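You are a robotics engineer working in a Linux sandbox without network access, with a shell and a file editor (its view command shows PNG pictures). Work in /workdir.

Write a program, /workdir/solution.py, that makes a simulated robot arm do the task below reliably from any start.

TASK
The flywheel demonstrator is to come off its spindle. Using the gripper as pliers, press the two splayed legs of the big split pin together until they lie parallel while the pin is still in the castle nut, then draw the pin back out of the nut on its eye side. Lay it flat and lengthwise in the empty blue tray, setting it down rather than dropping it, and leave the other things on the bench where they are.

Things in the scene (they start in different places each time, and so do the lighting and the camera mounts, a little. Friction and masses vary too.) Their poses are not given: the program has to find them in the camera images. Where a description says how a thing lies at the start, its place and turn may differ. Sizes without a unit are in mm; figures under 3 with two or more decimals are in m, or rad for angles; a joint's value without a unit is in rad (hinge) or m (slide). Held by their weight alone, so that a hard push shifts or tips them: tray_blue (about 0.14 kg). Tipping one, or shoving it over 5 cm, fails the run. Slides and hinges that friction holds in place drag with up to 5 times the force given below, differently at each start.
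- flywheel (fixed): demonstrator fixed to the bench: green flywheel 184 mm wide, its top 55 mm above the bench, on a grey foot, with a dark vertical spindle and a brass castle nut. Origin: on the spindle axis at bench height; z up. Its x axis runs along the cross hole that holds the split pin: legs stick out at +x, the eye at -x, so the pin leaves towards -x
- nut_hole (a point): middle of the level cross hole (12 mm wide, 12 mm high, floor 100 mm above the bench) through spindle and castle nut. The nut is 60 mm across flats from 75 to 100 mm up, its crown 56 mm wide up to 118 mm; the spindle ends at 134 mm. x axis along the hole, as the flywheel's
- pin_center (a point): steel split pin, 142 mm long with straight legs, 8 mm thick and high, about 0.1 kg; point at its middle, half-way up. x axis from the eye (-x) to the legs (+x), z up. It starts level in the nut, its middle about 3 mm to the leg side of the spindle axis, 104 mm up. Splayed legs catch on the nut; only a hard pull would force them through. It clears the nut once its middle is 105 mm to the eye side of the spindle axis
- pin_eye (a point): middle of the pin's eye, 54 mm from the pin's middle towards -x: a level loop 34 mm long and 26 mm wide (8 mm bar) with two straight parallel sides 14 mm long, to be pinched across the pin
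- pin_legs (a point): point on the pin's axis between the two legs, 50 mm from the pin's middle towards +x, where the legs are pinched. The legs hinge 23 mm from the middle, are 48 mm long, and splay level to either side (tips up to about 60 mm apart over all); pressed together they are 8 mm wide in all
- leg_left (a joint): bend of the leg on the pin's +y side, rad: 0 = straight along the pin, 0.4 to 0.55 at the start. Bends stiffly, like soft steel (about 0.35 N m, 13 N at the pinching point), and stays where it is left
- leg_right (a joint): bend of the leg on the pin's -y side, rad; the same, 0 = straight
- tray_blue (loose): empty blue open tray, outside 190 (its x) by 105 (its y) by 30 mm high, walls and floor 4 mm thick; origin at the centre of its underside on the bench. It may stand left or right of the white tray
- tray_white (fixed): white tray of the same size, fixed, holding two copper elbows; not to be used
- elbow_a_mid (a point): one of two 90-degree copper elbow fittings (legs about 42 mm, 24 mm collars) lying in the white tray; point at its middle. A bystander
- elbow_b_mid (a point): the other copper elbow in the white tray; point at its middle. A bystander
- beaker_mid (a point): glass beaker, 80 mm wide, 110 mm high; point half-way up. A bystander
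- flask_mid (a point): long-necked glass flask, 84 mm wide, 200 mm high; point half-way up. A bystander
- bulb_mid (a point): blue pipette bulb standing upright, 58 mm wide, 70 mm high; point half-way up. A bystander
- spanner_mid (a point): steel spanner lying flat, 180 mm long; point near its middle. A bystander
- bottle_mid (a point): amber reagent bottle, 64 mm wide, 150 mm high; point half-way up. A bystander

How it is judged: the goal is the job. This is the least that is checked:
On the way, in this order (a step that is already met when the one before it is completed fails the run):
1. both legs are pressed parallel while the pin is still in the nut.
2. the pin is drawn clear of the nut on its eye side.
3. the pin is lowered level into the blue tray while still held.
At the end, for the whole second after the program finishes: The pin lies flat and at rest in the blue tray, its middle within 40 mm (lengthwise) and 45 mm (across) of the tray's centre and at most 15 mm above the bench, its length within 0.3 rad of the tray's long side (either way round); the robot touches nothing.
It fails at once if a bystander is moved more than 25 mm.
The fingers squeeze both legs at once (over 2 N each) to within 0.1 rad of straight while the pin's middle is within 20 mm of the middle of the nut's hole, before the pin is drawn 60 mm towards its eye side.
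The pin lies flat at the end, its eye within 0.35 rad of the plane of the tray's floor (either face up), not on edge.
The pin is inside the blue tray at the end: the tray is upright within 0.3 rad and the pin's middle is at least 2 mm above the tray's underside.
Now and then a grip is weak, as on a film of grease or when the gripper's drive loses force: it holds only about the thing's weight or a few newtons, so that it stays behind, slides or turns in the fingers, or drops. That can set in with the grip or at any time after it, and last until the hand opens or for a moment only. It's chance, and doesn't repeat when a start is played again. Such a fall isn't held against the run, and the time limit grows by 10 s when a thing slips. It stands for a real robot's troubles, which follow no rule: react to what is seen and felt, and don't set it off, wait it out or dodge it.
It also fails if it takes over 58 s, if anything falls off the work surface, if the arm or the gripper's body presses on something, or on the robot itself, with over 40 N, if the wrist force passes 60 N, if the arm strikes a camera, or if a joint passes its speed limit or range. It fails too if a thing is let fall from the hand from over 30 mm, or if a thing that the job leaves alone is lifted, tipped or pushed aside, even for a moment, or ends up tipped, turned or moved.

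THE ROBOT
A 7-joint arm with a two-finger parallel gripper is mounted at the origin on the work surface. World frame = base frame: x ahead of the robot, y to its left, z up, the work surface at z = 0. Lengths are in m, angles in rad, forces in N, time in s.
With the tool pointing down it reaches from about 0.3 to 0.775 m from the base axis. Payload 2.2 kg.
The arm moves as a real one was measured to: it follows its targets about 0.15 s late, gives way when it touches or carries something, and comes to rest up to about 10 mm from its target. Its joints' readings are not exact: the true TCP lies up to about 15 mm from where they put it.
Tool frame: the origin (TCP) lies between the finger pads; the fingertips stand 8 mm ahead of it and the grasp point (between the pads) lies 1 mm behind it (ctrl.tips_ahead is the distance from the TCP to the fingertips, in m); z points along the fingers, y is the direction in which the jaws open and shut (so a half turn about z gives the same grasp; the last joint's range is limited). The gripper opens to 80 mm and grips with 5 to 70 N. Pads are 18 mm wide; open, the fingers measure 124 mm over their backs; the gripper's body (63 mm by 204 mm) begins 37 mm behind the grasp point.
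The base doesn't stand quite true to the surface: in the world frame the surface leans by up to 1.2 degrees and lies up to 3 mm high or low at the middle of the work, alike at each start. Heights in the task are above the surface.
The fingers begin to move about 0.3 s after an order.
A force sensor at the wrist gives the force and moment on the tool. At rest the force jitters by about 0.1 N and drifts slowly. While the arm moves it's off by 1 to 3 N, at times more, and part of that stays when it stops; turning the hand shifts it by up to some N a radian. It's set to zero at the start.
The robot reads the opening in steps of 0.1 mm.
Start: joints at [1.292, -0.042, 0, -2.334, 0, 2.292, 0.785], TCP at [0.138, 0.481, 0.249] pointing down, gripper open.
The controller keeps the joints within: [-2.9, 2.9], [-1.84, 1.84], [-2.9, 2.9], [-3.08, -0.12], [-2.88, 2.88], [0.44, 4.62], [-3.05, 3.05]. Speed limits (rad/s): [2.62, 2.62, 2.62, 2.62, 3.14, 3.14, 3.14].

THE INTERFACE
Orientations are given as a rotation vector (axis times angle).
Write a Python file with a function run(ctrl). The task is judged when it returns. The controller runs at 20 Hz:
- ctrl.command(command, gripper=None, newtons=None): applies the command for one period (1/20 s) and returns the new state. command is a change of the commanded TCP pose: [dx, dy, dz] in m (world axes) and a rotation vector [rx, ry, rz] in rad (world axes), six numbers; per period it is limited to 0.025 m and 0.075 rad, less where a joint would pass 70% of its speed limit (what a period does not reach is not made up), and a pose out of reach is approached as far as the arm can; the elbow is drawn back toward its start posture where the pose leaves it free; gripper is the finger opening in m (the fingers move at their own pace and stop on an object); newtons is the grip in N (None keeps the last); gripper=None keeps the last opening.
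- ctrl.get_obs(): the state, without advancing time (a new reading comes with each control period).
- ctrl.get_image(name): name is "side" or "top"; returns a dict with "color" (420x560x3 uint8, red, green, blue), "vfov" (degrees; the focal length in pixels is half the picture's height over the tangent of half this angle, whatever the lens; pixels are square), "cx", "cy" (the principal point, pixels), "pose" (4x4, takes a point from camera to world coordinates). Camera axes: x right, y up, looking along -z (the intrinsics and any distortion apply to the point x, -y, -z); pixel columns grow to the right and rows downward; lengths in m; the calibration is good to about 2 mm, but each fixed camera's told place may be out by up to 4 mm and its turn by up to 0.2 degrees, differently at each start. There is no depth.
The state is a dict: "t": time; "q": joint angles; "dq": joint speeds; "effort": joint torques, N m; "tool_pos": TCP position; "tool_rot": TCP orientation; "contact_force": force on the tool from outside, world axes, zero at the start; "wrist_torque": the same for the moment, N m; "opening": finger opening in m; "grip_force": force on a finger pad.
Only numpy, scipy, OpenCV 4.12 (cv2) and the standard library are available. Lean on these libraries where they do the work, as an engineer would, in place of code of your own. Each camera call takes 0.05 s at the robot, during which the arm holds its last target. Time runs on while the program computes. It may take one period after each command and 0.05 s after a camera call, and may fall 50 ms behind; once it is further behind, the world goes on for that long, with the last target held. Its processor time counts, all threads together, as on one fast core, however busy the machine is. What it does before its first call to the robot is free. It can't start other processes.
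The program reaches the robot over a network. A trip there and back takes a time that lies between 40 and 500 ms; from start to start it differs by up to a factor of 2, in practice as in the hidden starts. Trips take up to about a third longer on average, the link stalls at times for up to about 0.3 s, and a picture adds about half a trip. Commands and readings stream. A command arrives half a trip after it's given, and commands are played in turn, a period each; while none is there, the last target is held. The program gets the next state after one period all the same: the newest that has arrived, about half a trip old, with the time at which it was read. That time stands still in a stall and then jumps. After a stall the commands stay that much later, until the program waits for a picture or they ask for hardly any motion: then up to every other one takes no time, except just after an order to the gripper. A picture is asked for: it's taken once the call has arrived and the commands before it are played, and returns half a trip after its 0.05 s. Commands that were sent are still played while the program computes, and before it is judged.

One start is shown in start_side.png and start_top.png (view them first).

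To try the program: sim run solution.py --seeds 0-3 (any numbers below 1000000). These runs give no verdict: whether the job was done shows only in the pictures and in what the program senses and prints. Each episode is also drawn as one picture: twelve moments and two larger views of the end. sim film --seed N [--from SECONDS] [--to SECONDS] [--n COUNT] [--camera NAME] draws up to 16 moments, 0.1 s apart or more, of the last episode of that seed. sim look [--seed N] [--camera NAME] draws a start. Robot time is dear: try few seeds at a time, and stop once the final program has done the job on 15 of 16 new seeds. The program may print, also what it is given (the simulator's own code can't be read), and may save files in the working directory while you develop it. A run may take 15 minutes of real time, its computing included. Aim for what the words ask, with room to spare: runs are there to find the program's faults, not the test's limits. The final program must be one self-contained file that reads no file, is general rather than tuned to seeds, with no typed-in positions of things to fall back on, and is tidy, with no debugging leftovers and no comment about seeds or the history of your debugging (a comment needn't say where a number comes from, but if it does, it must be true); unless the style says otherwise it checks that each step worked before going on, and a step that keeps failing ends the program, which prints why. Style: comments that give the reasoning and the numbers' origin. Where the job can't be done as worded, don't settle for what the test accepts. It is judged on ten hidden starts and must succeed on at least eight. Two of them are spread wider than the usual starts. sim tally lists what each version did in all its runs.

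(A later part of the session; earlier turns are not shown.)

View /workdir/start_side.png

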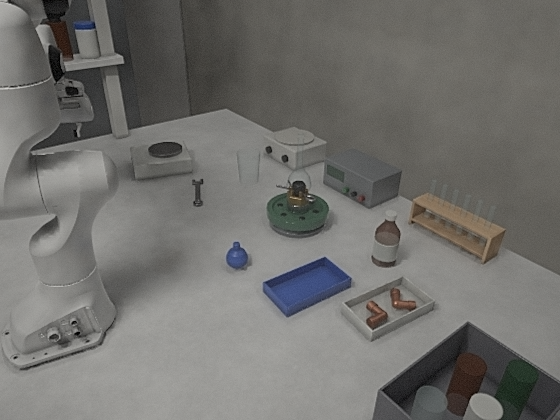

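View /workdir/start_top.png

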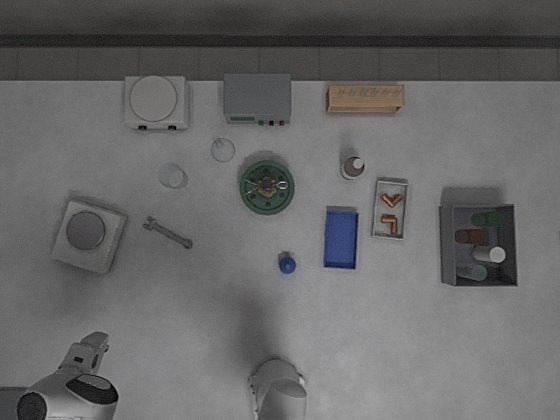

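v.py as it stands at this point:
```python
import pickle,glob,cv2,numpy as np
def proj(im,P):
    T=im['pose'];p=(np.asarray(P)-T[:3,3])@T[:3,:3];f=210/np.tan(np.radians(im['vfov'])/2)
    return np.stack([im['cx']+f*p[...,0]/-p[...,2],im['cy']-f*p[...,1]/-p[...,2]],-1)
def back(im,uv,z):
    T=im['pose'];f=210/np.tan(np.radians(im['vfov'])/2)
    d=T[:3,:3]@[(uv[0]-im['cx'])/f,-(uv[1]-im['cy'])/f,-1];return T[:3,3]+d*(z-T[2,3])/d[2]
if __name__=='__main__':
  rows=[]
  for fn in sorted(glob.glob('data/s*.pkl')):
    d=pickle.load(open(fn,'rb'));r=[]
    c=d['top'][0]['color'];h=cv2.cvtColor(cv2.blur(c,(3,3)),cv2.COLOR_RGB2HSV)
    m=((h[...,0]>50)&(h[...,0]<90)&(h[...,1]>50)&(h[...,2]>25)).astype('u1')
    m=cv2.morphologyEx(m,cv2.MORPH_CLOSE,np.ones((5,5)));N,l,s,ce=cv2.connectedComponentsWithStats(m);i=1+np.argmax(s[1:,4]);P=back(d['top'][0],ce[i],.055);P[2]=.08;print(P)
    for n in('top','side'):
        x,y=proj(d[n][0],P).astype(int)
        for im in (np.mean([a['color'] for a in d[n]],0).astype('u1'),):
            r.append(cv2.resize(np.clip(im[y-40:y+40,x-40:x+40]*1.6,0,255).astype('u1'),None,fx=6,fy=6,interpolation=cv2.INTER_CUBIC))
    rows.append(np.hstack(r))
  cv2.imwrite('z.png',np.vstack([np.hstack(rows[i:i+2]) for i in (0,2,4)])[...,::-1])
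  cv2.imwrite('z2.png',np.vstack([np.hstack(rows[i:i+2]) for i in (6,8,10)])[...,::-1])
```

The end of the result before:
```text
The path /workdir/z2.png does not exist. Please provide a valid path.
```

```bash
cd /workdir; cat >> v.py <<'E'
E
python3 - <<'E'
import re
s=open('/workdir/v.py').read()
s=s.replace("m=((h[...,0]>50)&(h[...,0]<90)&(h[...,1]>50)&(h[...,2]>25)).astype('u1')","f=cv2.blur(c.astype('f4'),(3,3));m=np.clip((f[...,1]-np.maximum(f[...,0],f[...,2]*.9))/(f[...,1]+10),0,.15);b=cv2.GaussianBlur(m,(0,0),14);ce=cv2.minMaxLoc(b)[3]")
s=re.sub(r"    m=cv2.morph.*?P=back\(d\['top'\]\[0\],ce\[i\]","    P=back(d['top'][0],ce",s)
open('/workdir/v.py','w').write(s)
E
python3 v.py
```

View /workdir/z.png

View /workdir/z2.png

```text
[0.48523883 0.03012497 0.08      ]
[0.47287512 0.22479775 0.08      ]
[0.60125226 0.05918622 0.08      ]
[0.57384738 0.0904365  0.08      ]
[0.58819355 0.17195234 0.08      ]
[0.45946347 0.149173   0.08      ]
[0.64658234 0.00263048 0.08      ]
[0.51938358 0.11210872 0.08      ]
[0.5439409  0.20257776 0.08      ]
[0.6369578  0.11411531 0.08      ]
[0.64630501 0.14501797 0.08      ]
[0.43131462 0.16713379 0.08      ]
```

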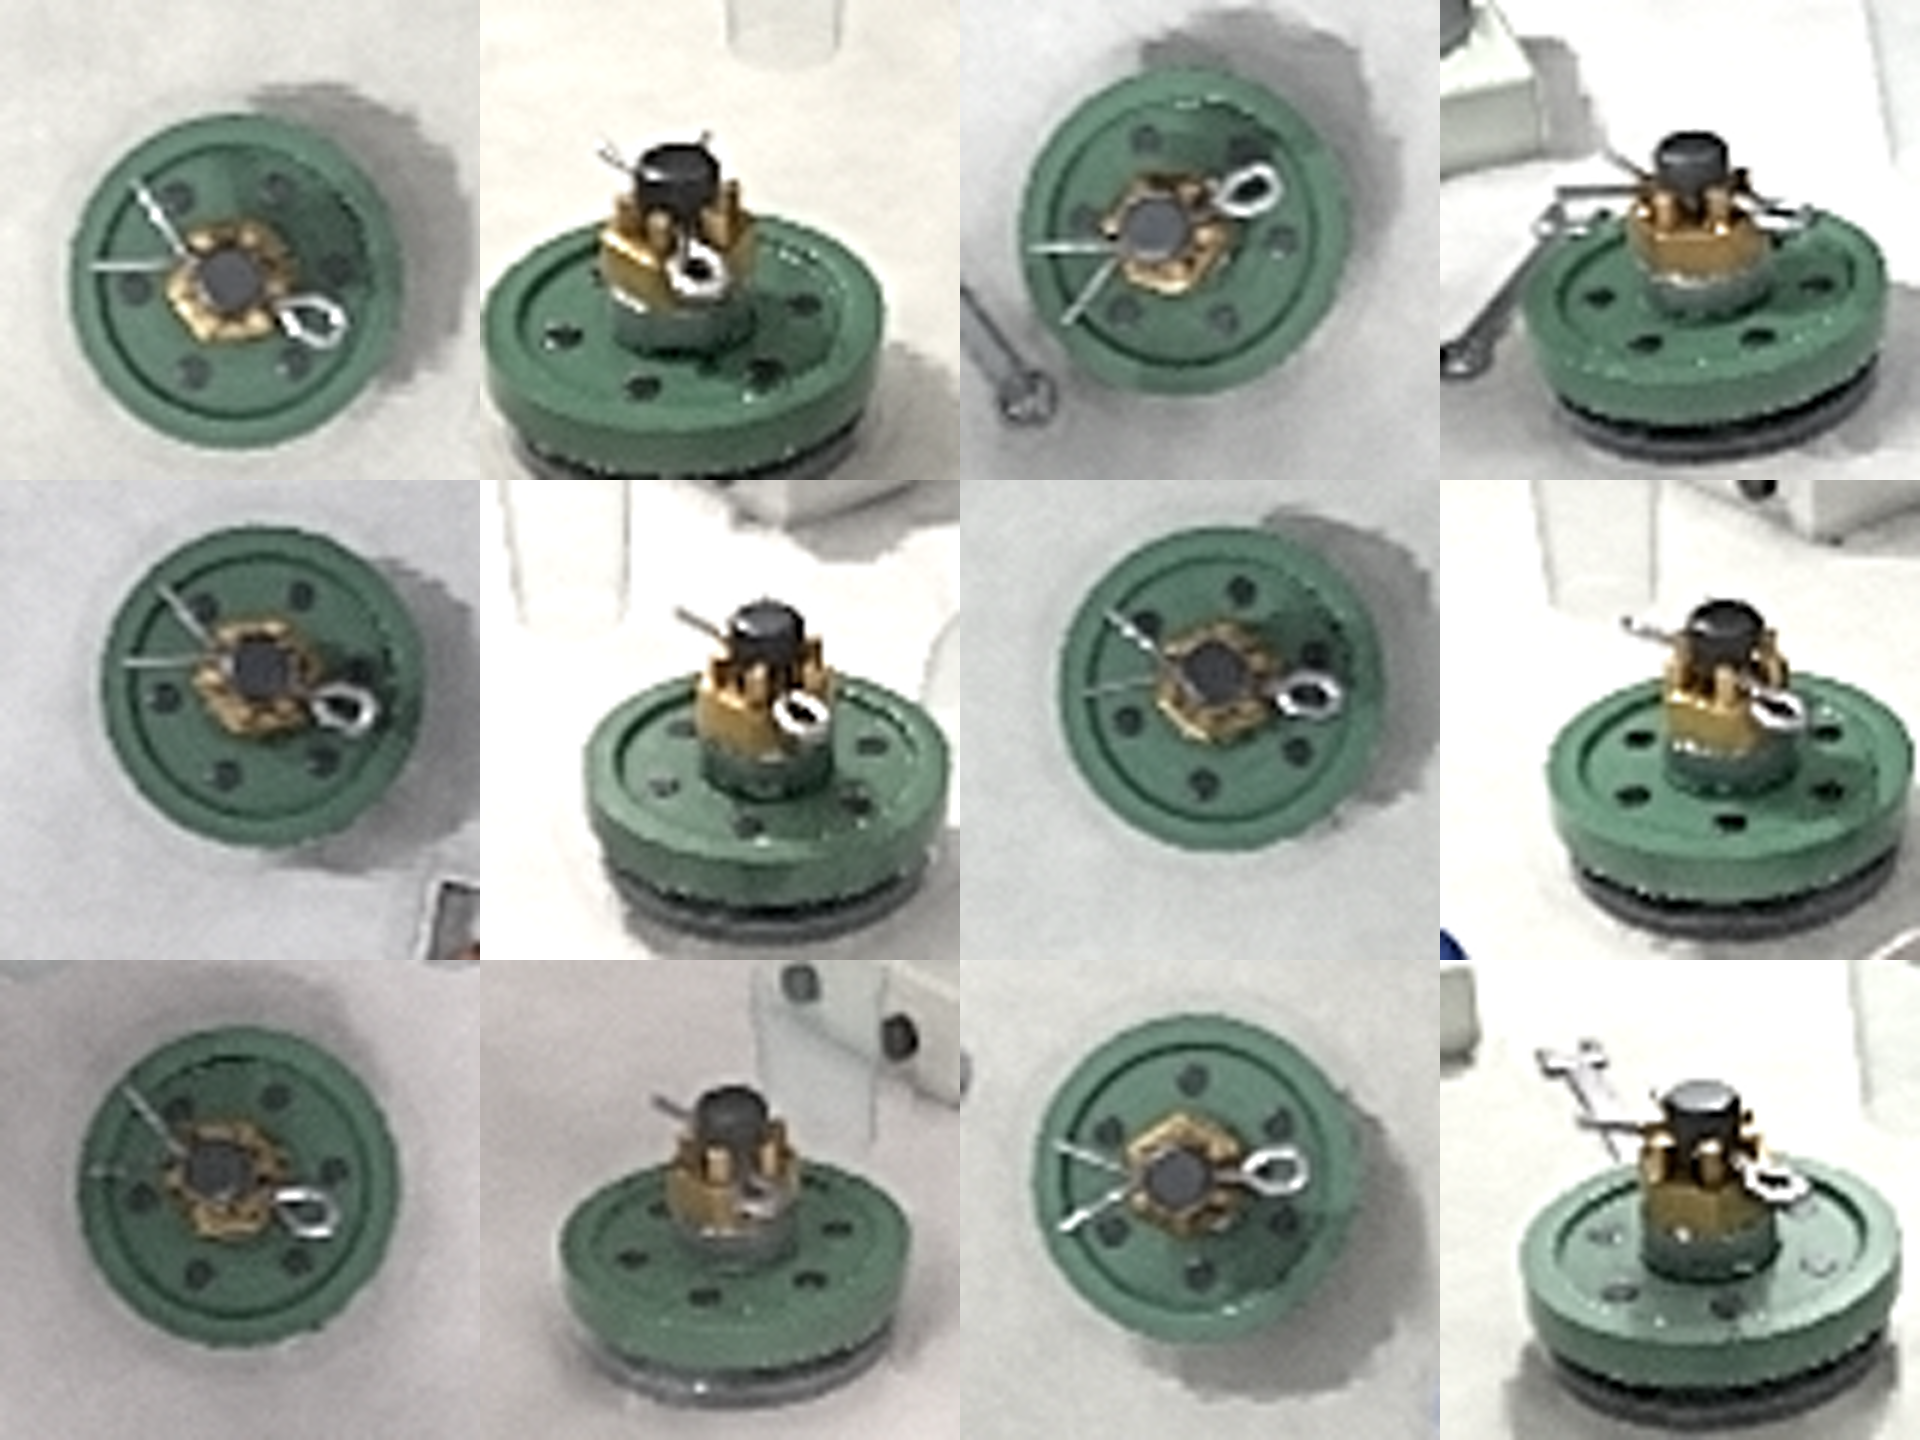

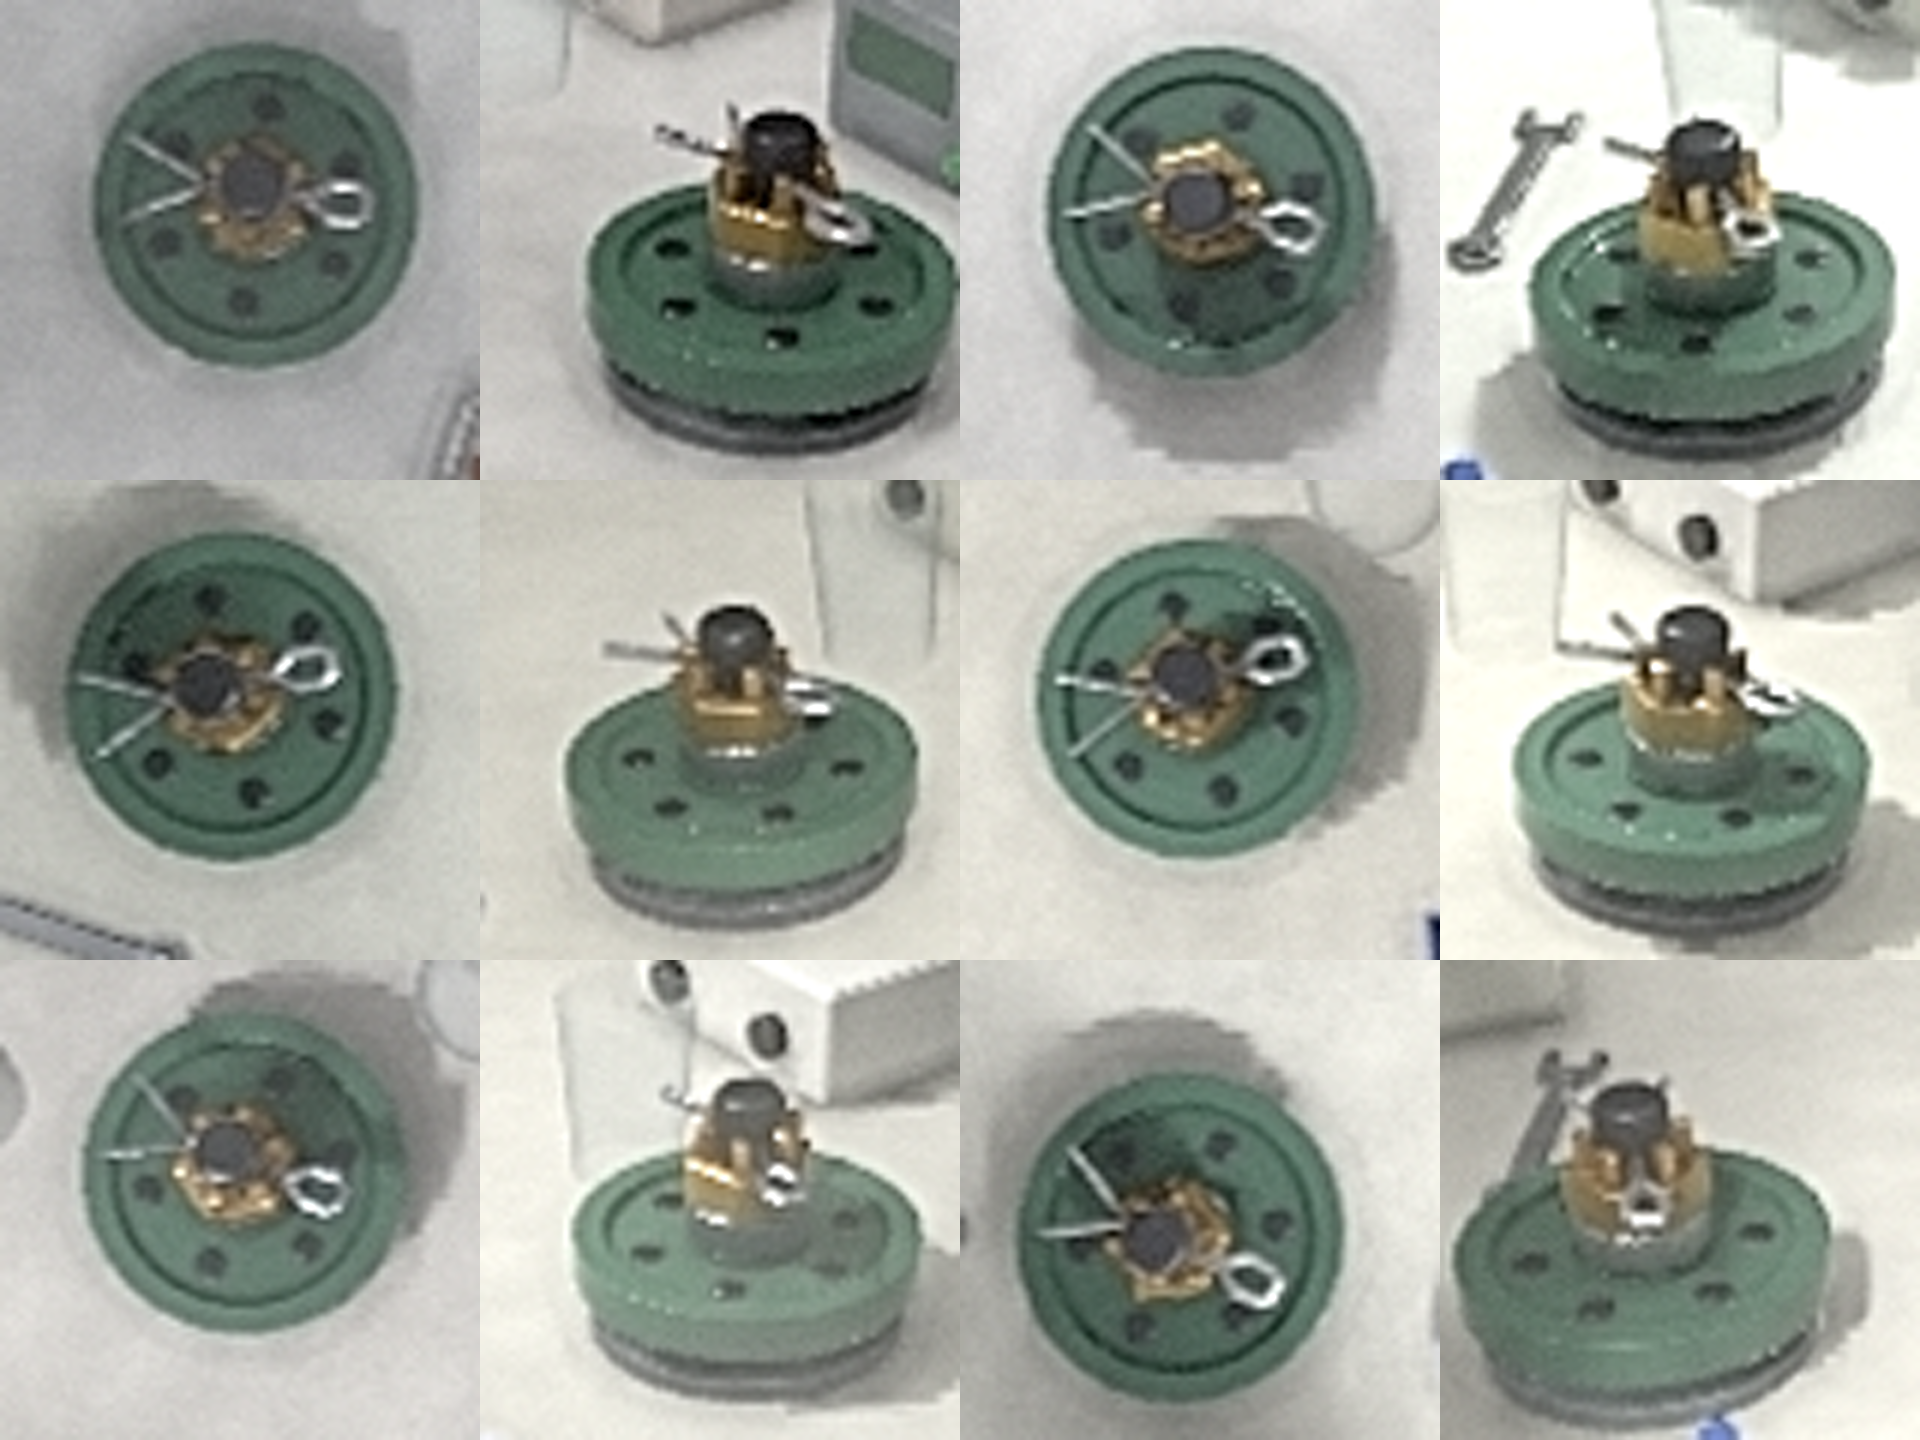

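```bash
cd /workdir; cat > vis.py <<'E'
import numpy as np, cv2
from scipy import ndimage, optimize
class View:
    def __init__(s, shots):
        a=shots[0]
        s.rgb=np.mean([x['color'] for x in shots],0,dtype=np.float32)
        f=s.rgb.shape[0]/2/np.tan(np.radians(a['vfov'])/2)
        K=np.array([[f,0,a['cx']],[0,f,a['cy']],[0,0,1]])
        s.P=K@np.diag([1,-1,-1])@np.linalg.inv(a['pose'])[:3]; s.eye=a['pose'][:3,3]
    def project(s,p):
        q=np.asarray(p)@s.P[:,:3].T+s.P[:,3]; return q[...,:2]/q[...,2:]
    def plane(s,z): return np.c_[s.P[:,:2],s.P[:,2]*z+s.P[:,3]]
    def back(s,uv,z):
        return cv2.perspectiveTransform(np.asarray(uv,float).reshape(-1,1,2),np.linalg.inv(s.plane(z))).reshape(np.shape(uv))
    def sample(s,img,p):
        uv=s.project(p); return ndimage.map_coordinates(img,[uv[...,1],uv[...,0]],order=1,mode='nearest')
    def rect(s,img,z,c,half,res):
        A=np.array([[res,0,c[0]-half],[0,res,c[1]-half],[0,0,1]]);n=int(2*half/res)+1
        return cv2.warpPerspective(img,s.plane(z)@A,(n,n),flags=cv2.INTER_CUBIC|cv2.WARP_INVERSE_MAP,borderMode=cv2.BORDER_REPLICATE)
def place(pts,xy,yaw,z):
    c,s=np.cos(yaw),np.sin(yaw)
    return np.stack([xy[0]+c*pts[...,0]-s*pts[...,1],xy[1]+s*pts[...,0]+c*pts[...,1],z+0*pts[...,0]],-1)
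def ring(r,n=24):
    a=np.arange(n)*2*np.pi/n; return r*np.c_[np.cos(a),np.sin(a)]
def wheel(v):
    r,g,b=cv2.split(cv2.blur(v.rgb,(3,3)))
    green=np.clip((g-np.maximum(r,.9*b))/(g+10),0,.15)
    px=np.linalg.norm(v.project([.5,0,.055])-v.project([.5,.092,.055]))
    k=np.zeros((81,81),'f4');cv2.circle(k,(40,40),int(px*1.3),-.5,-1);cv2.circle(k,(40,40),int(px),1,-1);cv2.circle(k,(40,40),int(px*.4),0,-1)
    sc=cv2.filter2D(green,-1,k)/(k>0).sum()
    _,m,_,uv=cv2.minMaxLoc(sc); return v.back(uv,.05),m
def eye_loop(r):
    p=ring(r,20); p[:,0]+=.004*np.sign(np.round(p[:,0],6))-.054; return p
def pin(v,c):
    steel=np.log(np.minimum(v.rgb[...,0],v.rgb[...,2])+20)
    s=np.linspace(.014,.044,8)
    def legs(a,off):
        return np.concatenate([np.c_[.023+s*np.cos(b)-off*np.sin(b),sg*(.002+s*np.sin(b)+off*np.cos(b))] for sg,b in ((1,a[0]),(-1,a[1]))])
    def score(x):
        S=lambda p,z=.106:v.sample(steel,place(p,x[:2]*1e-3,x[2]/50,z)).mean()
        a=x[3:]/50
        return S(eye_loop(.009))-.5*S(eye_loop(.002))-.5*S(eye_loop(.016)[3:18])+S(legs(a,0))-.5*S(legs(a,.005))-.5*S(legs(a,-.005))
    best=max(([*(c+.003*np.array([np.cos(y),np.sin(y)]))*1e3,y*50,24,24] for y in np.arange(0,6.28,.05)),key=lambda x:score(np.array(x)))
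    best=np.array(best)
    r=optimize.minimize(lambda x:-score(x),best,method='Nelder-Mead',options=dict(initial_simplex=np.vstack([best,best+2*np.eye(5)]),xatol=.1,fatol=1e-3))
    return r.x[:2]*1e-3,r.x[2]/50,r.x[3:]/50,-r.fun
if __name__=='__main__':
    import pickle,glob,time
    T=[];B=[]
    for fn in sorted(glob.glob('data/s*.pkl')):
        d=pickle.load(open(fn,'rb'));v=View(d['top'][:2]);sv=View(d['side'][:2]);t=time.time()
        c,m=wheel(v);p,y,a,sc=pin(v,c);u=np.array([np.cos(y),np.sin(y)])
        print(fn,c.round(4),round(m,3),(p-c).round(4),round((p-c)@u,4),round(y,3),a.round(2),round(sc,2),round(time.time()-t,2), [round(pin(View([k]),c)[1],3) for k in d['top']])
        r=v.rect(v.rgb,.106,p,.1,.0005);M=cv2.getRotationMatrix2D((200,200),np.degrees(y),1);T.append(cv2.warpAffine(r,M,(401,401)))
        r=sv.rect(sv.rgb,.106,p,.1,.0005);B.append(cv2.warpAffine(r,M,(401,401)))
    out=[np.mean(T,0),np.mean(B,0)]+B[:10]
    out=[np.clip(o*1.7,0,255).astype('u1') for o in out]
    for o in out:
        for x in(-.054,-.003,.071):cv2.drawMarker(o,(int(200+x/.0005),200),(255,0,0),0,8)
    cv2.imwrite('z.png',np.vstack([np.hstack(out[i:i+4]) for i in (0,4,8)])[...,::-1])
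    out=[]
    for fn in sorted(glob.glob('data/s*.pkl')):
        d=pickle.load(open(fn,'rb'));v=View(d['top']);out.append(cv2.resize(np.clip((v.rgb[110:230,150:380]-40)*2,0,255).astype('u1'),None,fx=2.8,fy=2.8,interpolation=cv2.INTER_CUBIC))
    cv2.imwrite('z2.png',np.vstack([np.hstack(out[i:i+3]) for i in (0,3,6,9)])[...,::-1])
E
python3 vis.py
```

View /workdir/z.png

View /workdir/z2.png

```text
data/s00_a.pkl [0.4691 0.0369] 0.13 [-0.0002  0.0059] 0.0052 1.136 [0.48 0.57] 1.39 0.27 [np.float64(1.117), np.float64(1.139), np.float64(1.116), np.float64(1.114)]
data/s01_a.pkl [0.4833 0.2424] 0.128 [-0.0036  0.0032] 0.0044 1.996 [0.44 0.47] 1.6 0.16 [np.float64(1.989), np.float64(1.963), np.float64(1.96), np.float64(1.989)]
data/s02_1675.pkl [0.6259 0.0498] 0.127 [-0.0001  0.006 ] 0.0057 1.225 [0.39 0.56] 1.51 0.26 [np.float64(1.231), np.float64(1.231), np.float64(1.226)]
data/s03_1679.pkl [0.5978 0.084 ] 0.129 [0.0001 0.0018] 0.0018 1.352 [0.5  0.49] 1.43 0.13 [np.float64(1.352), np.float64(1.354), np.float64(1.354)]
data/s04_1676.pkl [0.6023 0.1833] 0.128 [0.0008 0.0018] 0.002 1.155 [0.64 0.41] 0.89 0.24 [np.float64(1.153), np.float64(1.147), np.float64(1.149)]
data/s05_1677.pkl [0.476  0.1571] 0.127 [0.0005 0.0042] 0.0042 1.653 [0.51 0.46] 1.34 0.18 [np.float64(1.653), np.float64(1.654), np.float64(1.658)]
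data/s06_2464.pkl [ 6.778e-01 -2.000e-04] 0.112 [0.009  0.0026] 0.0056 1.208 [ 0.84 -0.  ] 0.52 0.25 [np.float64(1.331), np.float64(1.244), np.float64(1.339)]
data/s07_2726.pkl [0.5397 0.1134] 0.125 [0.0012 0.0021] 0.0023 1.347 [0.48 0.53] 1.28 0.22 [np.float64(1.348), np.float64(1.345), np.float64(1.345)]
data/s08_2729.pkl [0.5639 0.2174] 0.13 [-0.0035  0.0026] 0.0034 1.818 [0.43 0.46] 1.23 0.2 [np.float64(1.814), np.float64(1.819), np.float64(1.818)]
data/s09_2731.pkl [0.6585 0.1211] 0.133 [-0.0013  0.0035] 0.0037 1.809 [0.43 0.44] 1.54 0.31 [np.float64(1.808), np.float64(1.798), np.float64(1.805)]
data/s10_3067.pkl [0.6708 0.1498] 0.118 [0.0001 0.0022] 0.0021 1.239 [0.49 0.52] 0.89 0.28 [np.float64(1.233), np.float64(1.248), np.float64(1.245)]
data/s11_3666.pkl [0.4114 0.1879] 0.125 [0.0008 0.0002] 0.0005 1.15 [0.51 0.5 ] 1.39 0.21 [np.float64(1.151), np.float64(1.153), np.float64(1.145)]
```

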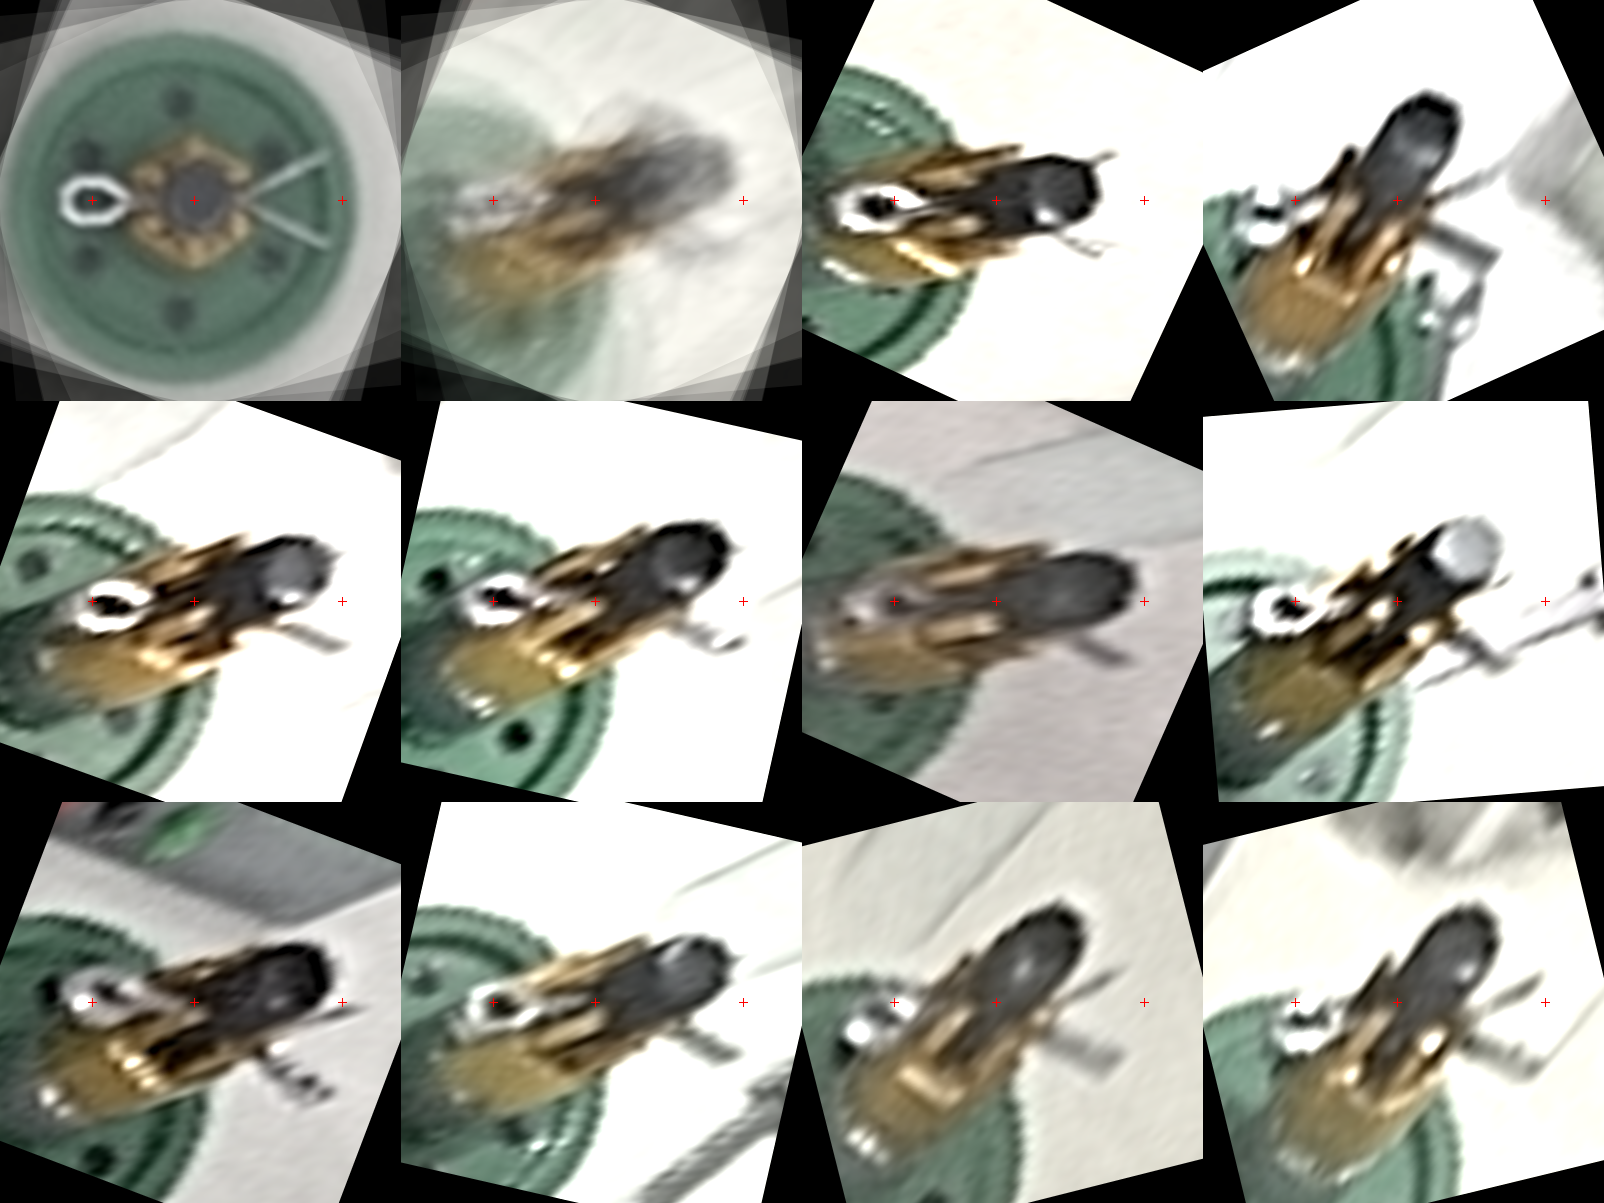

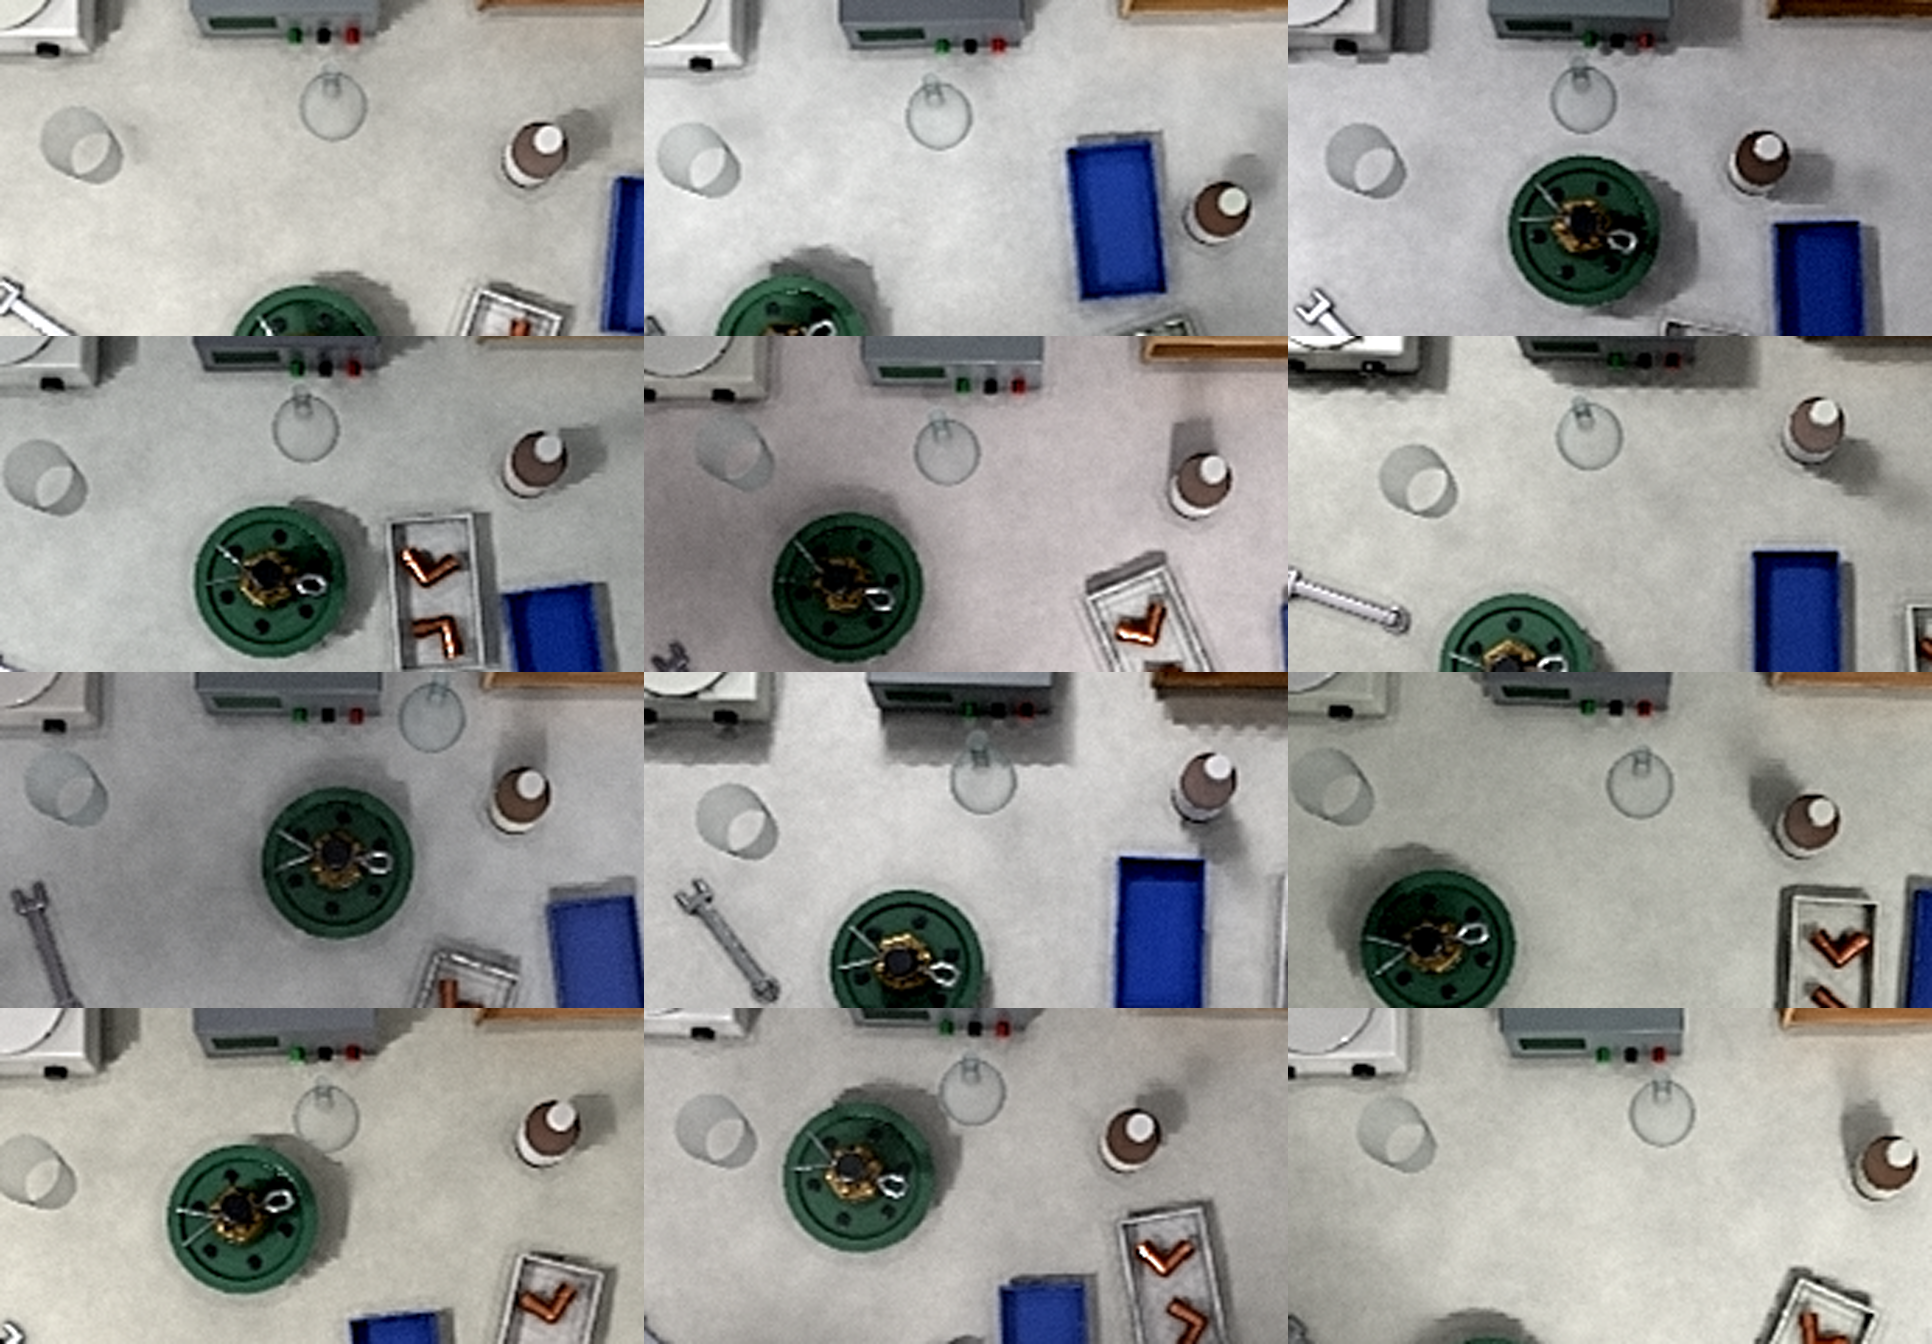

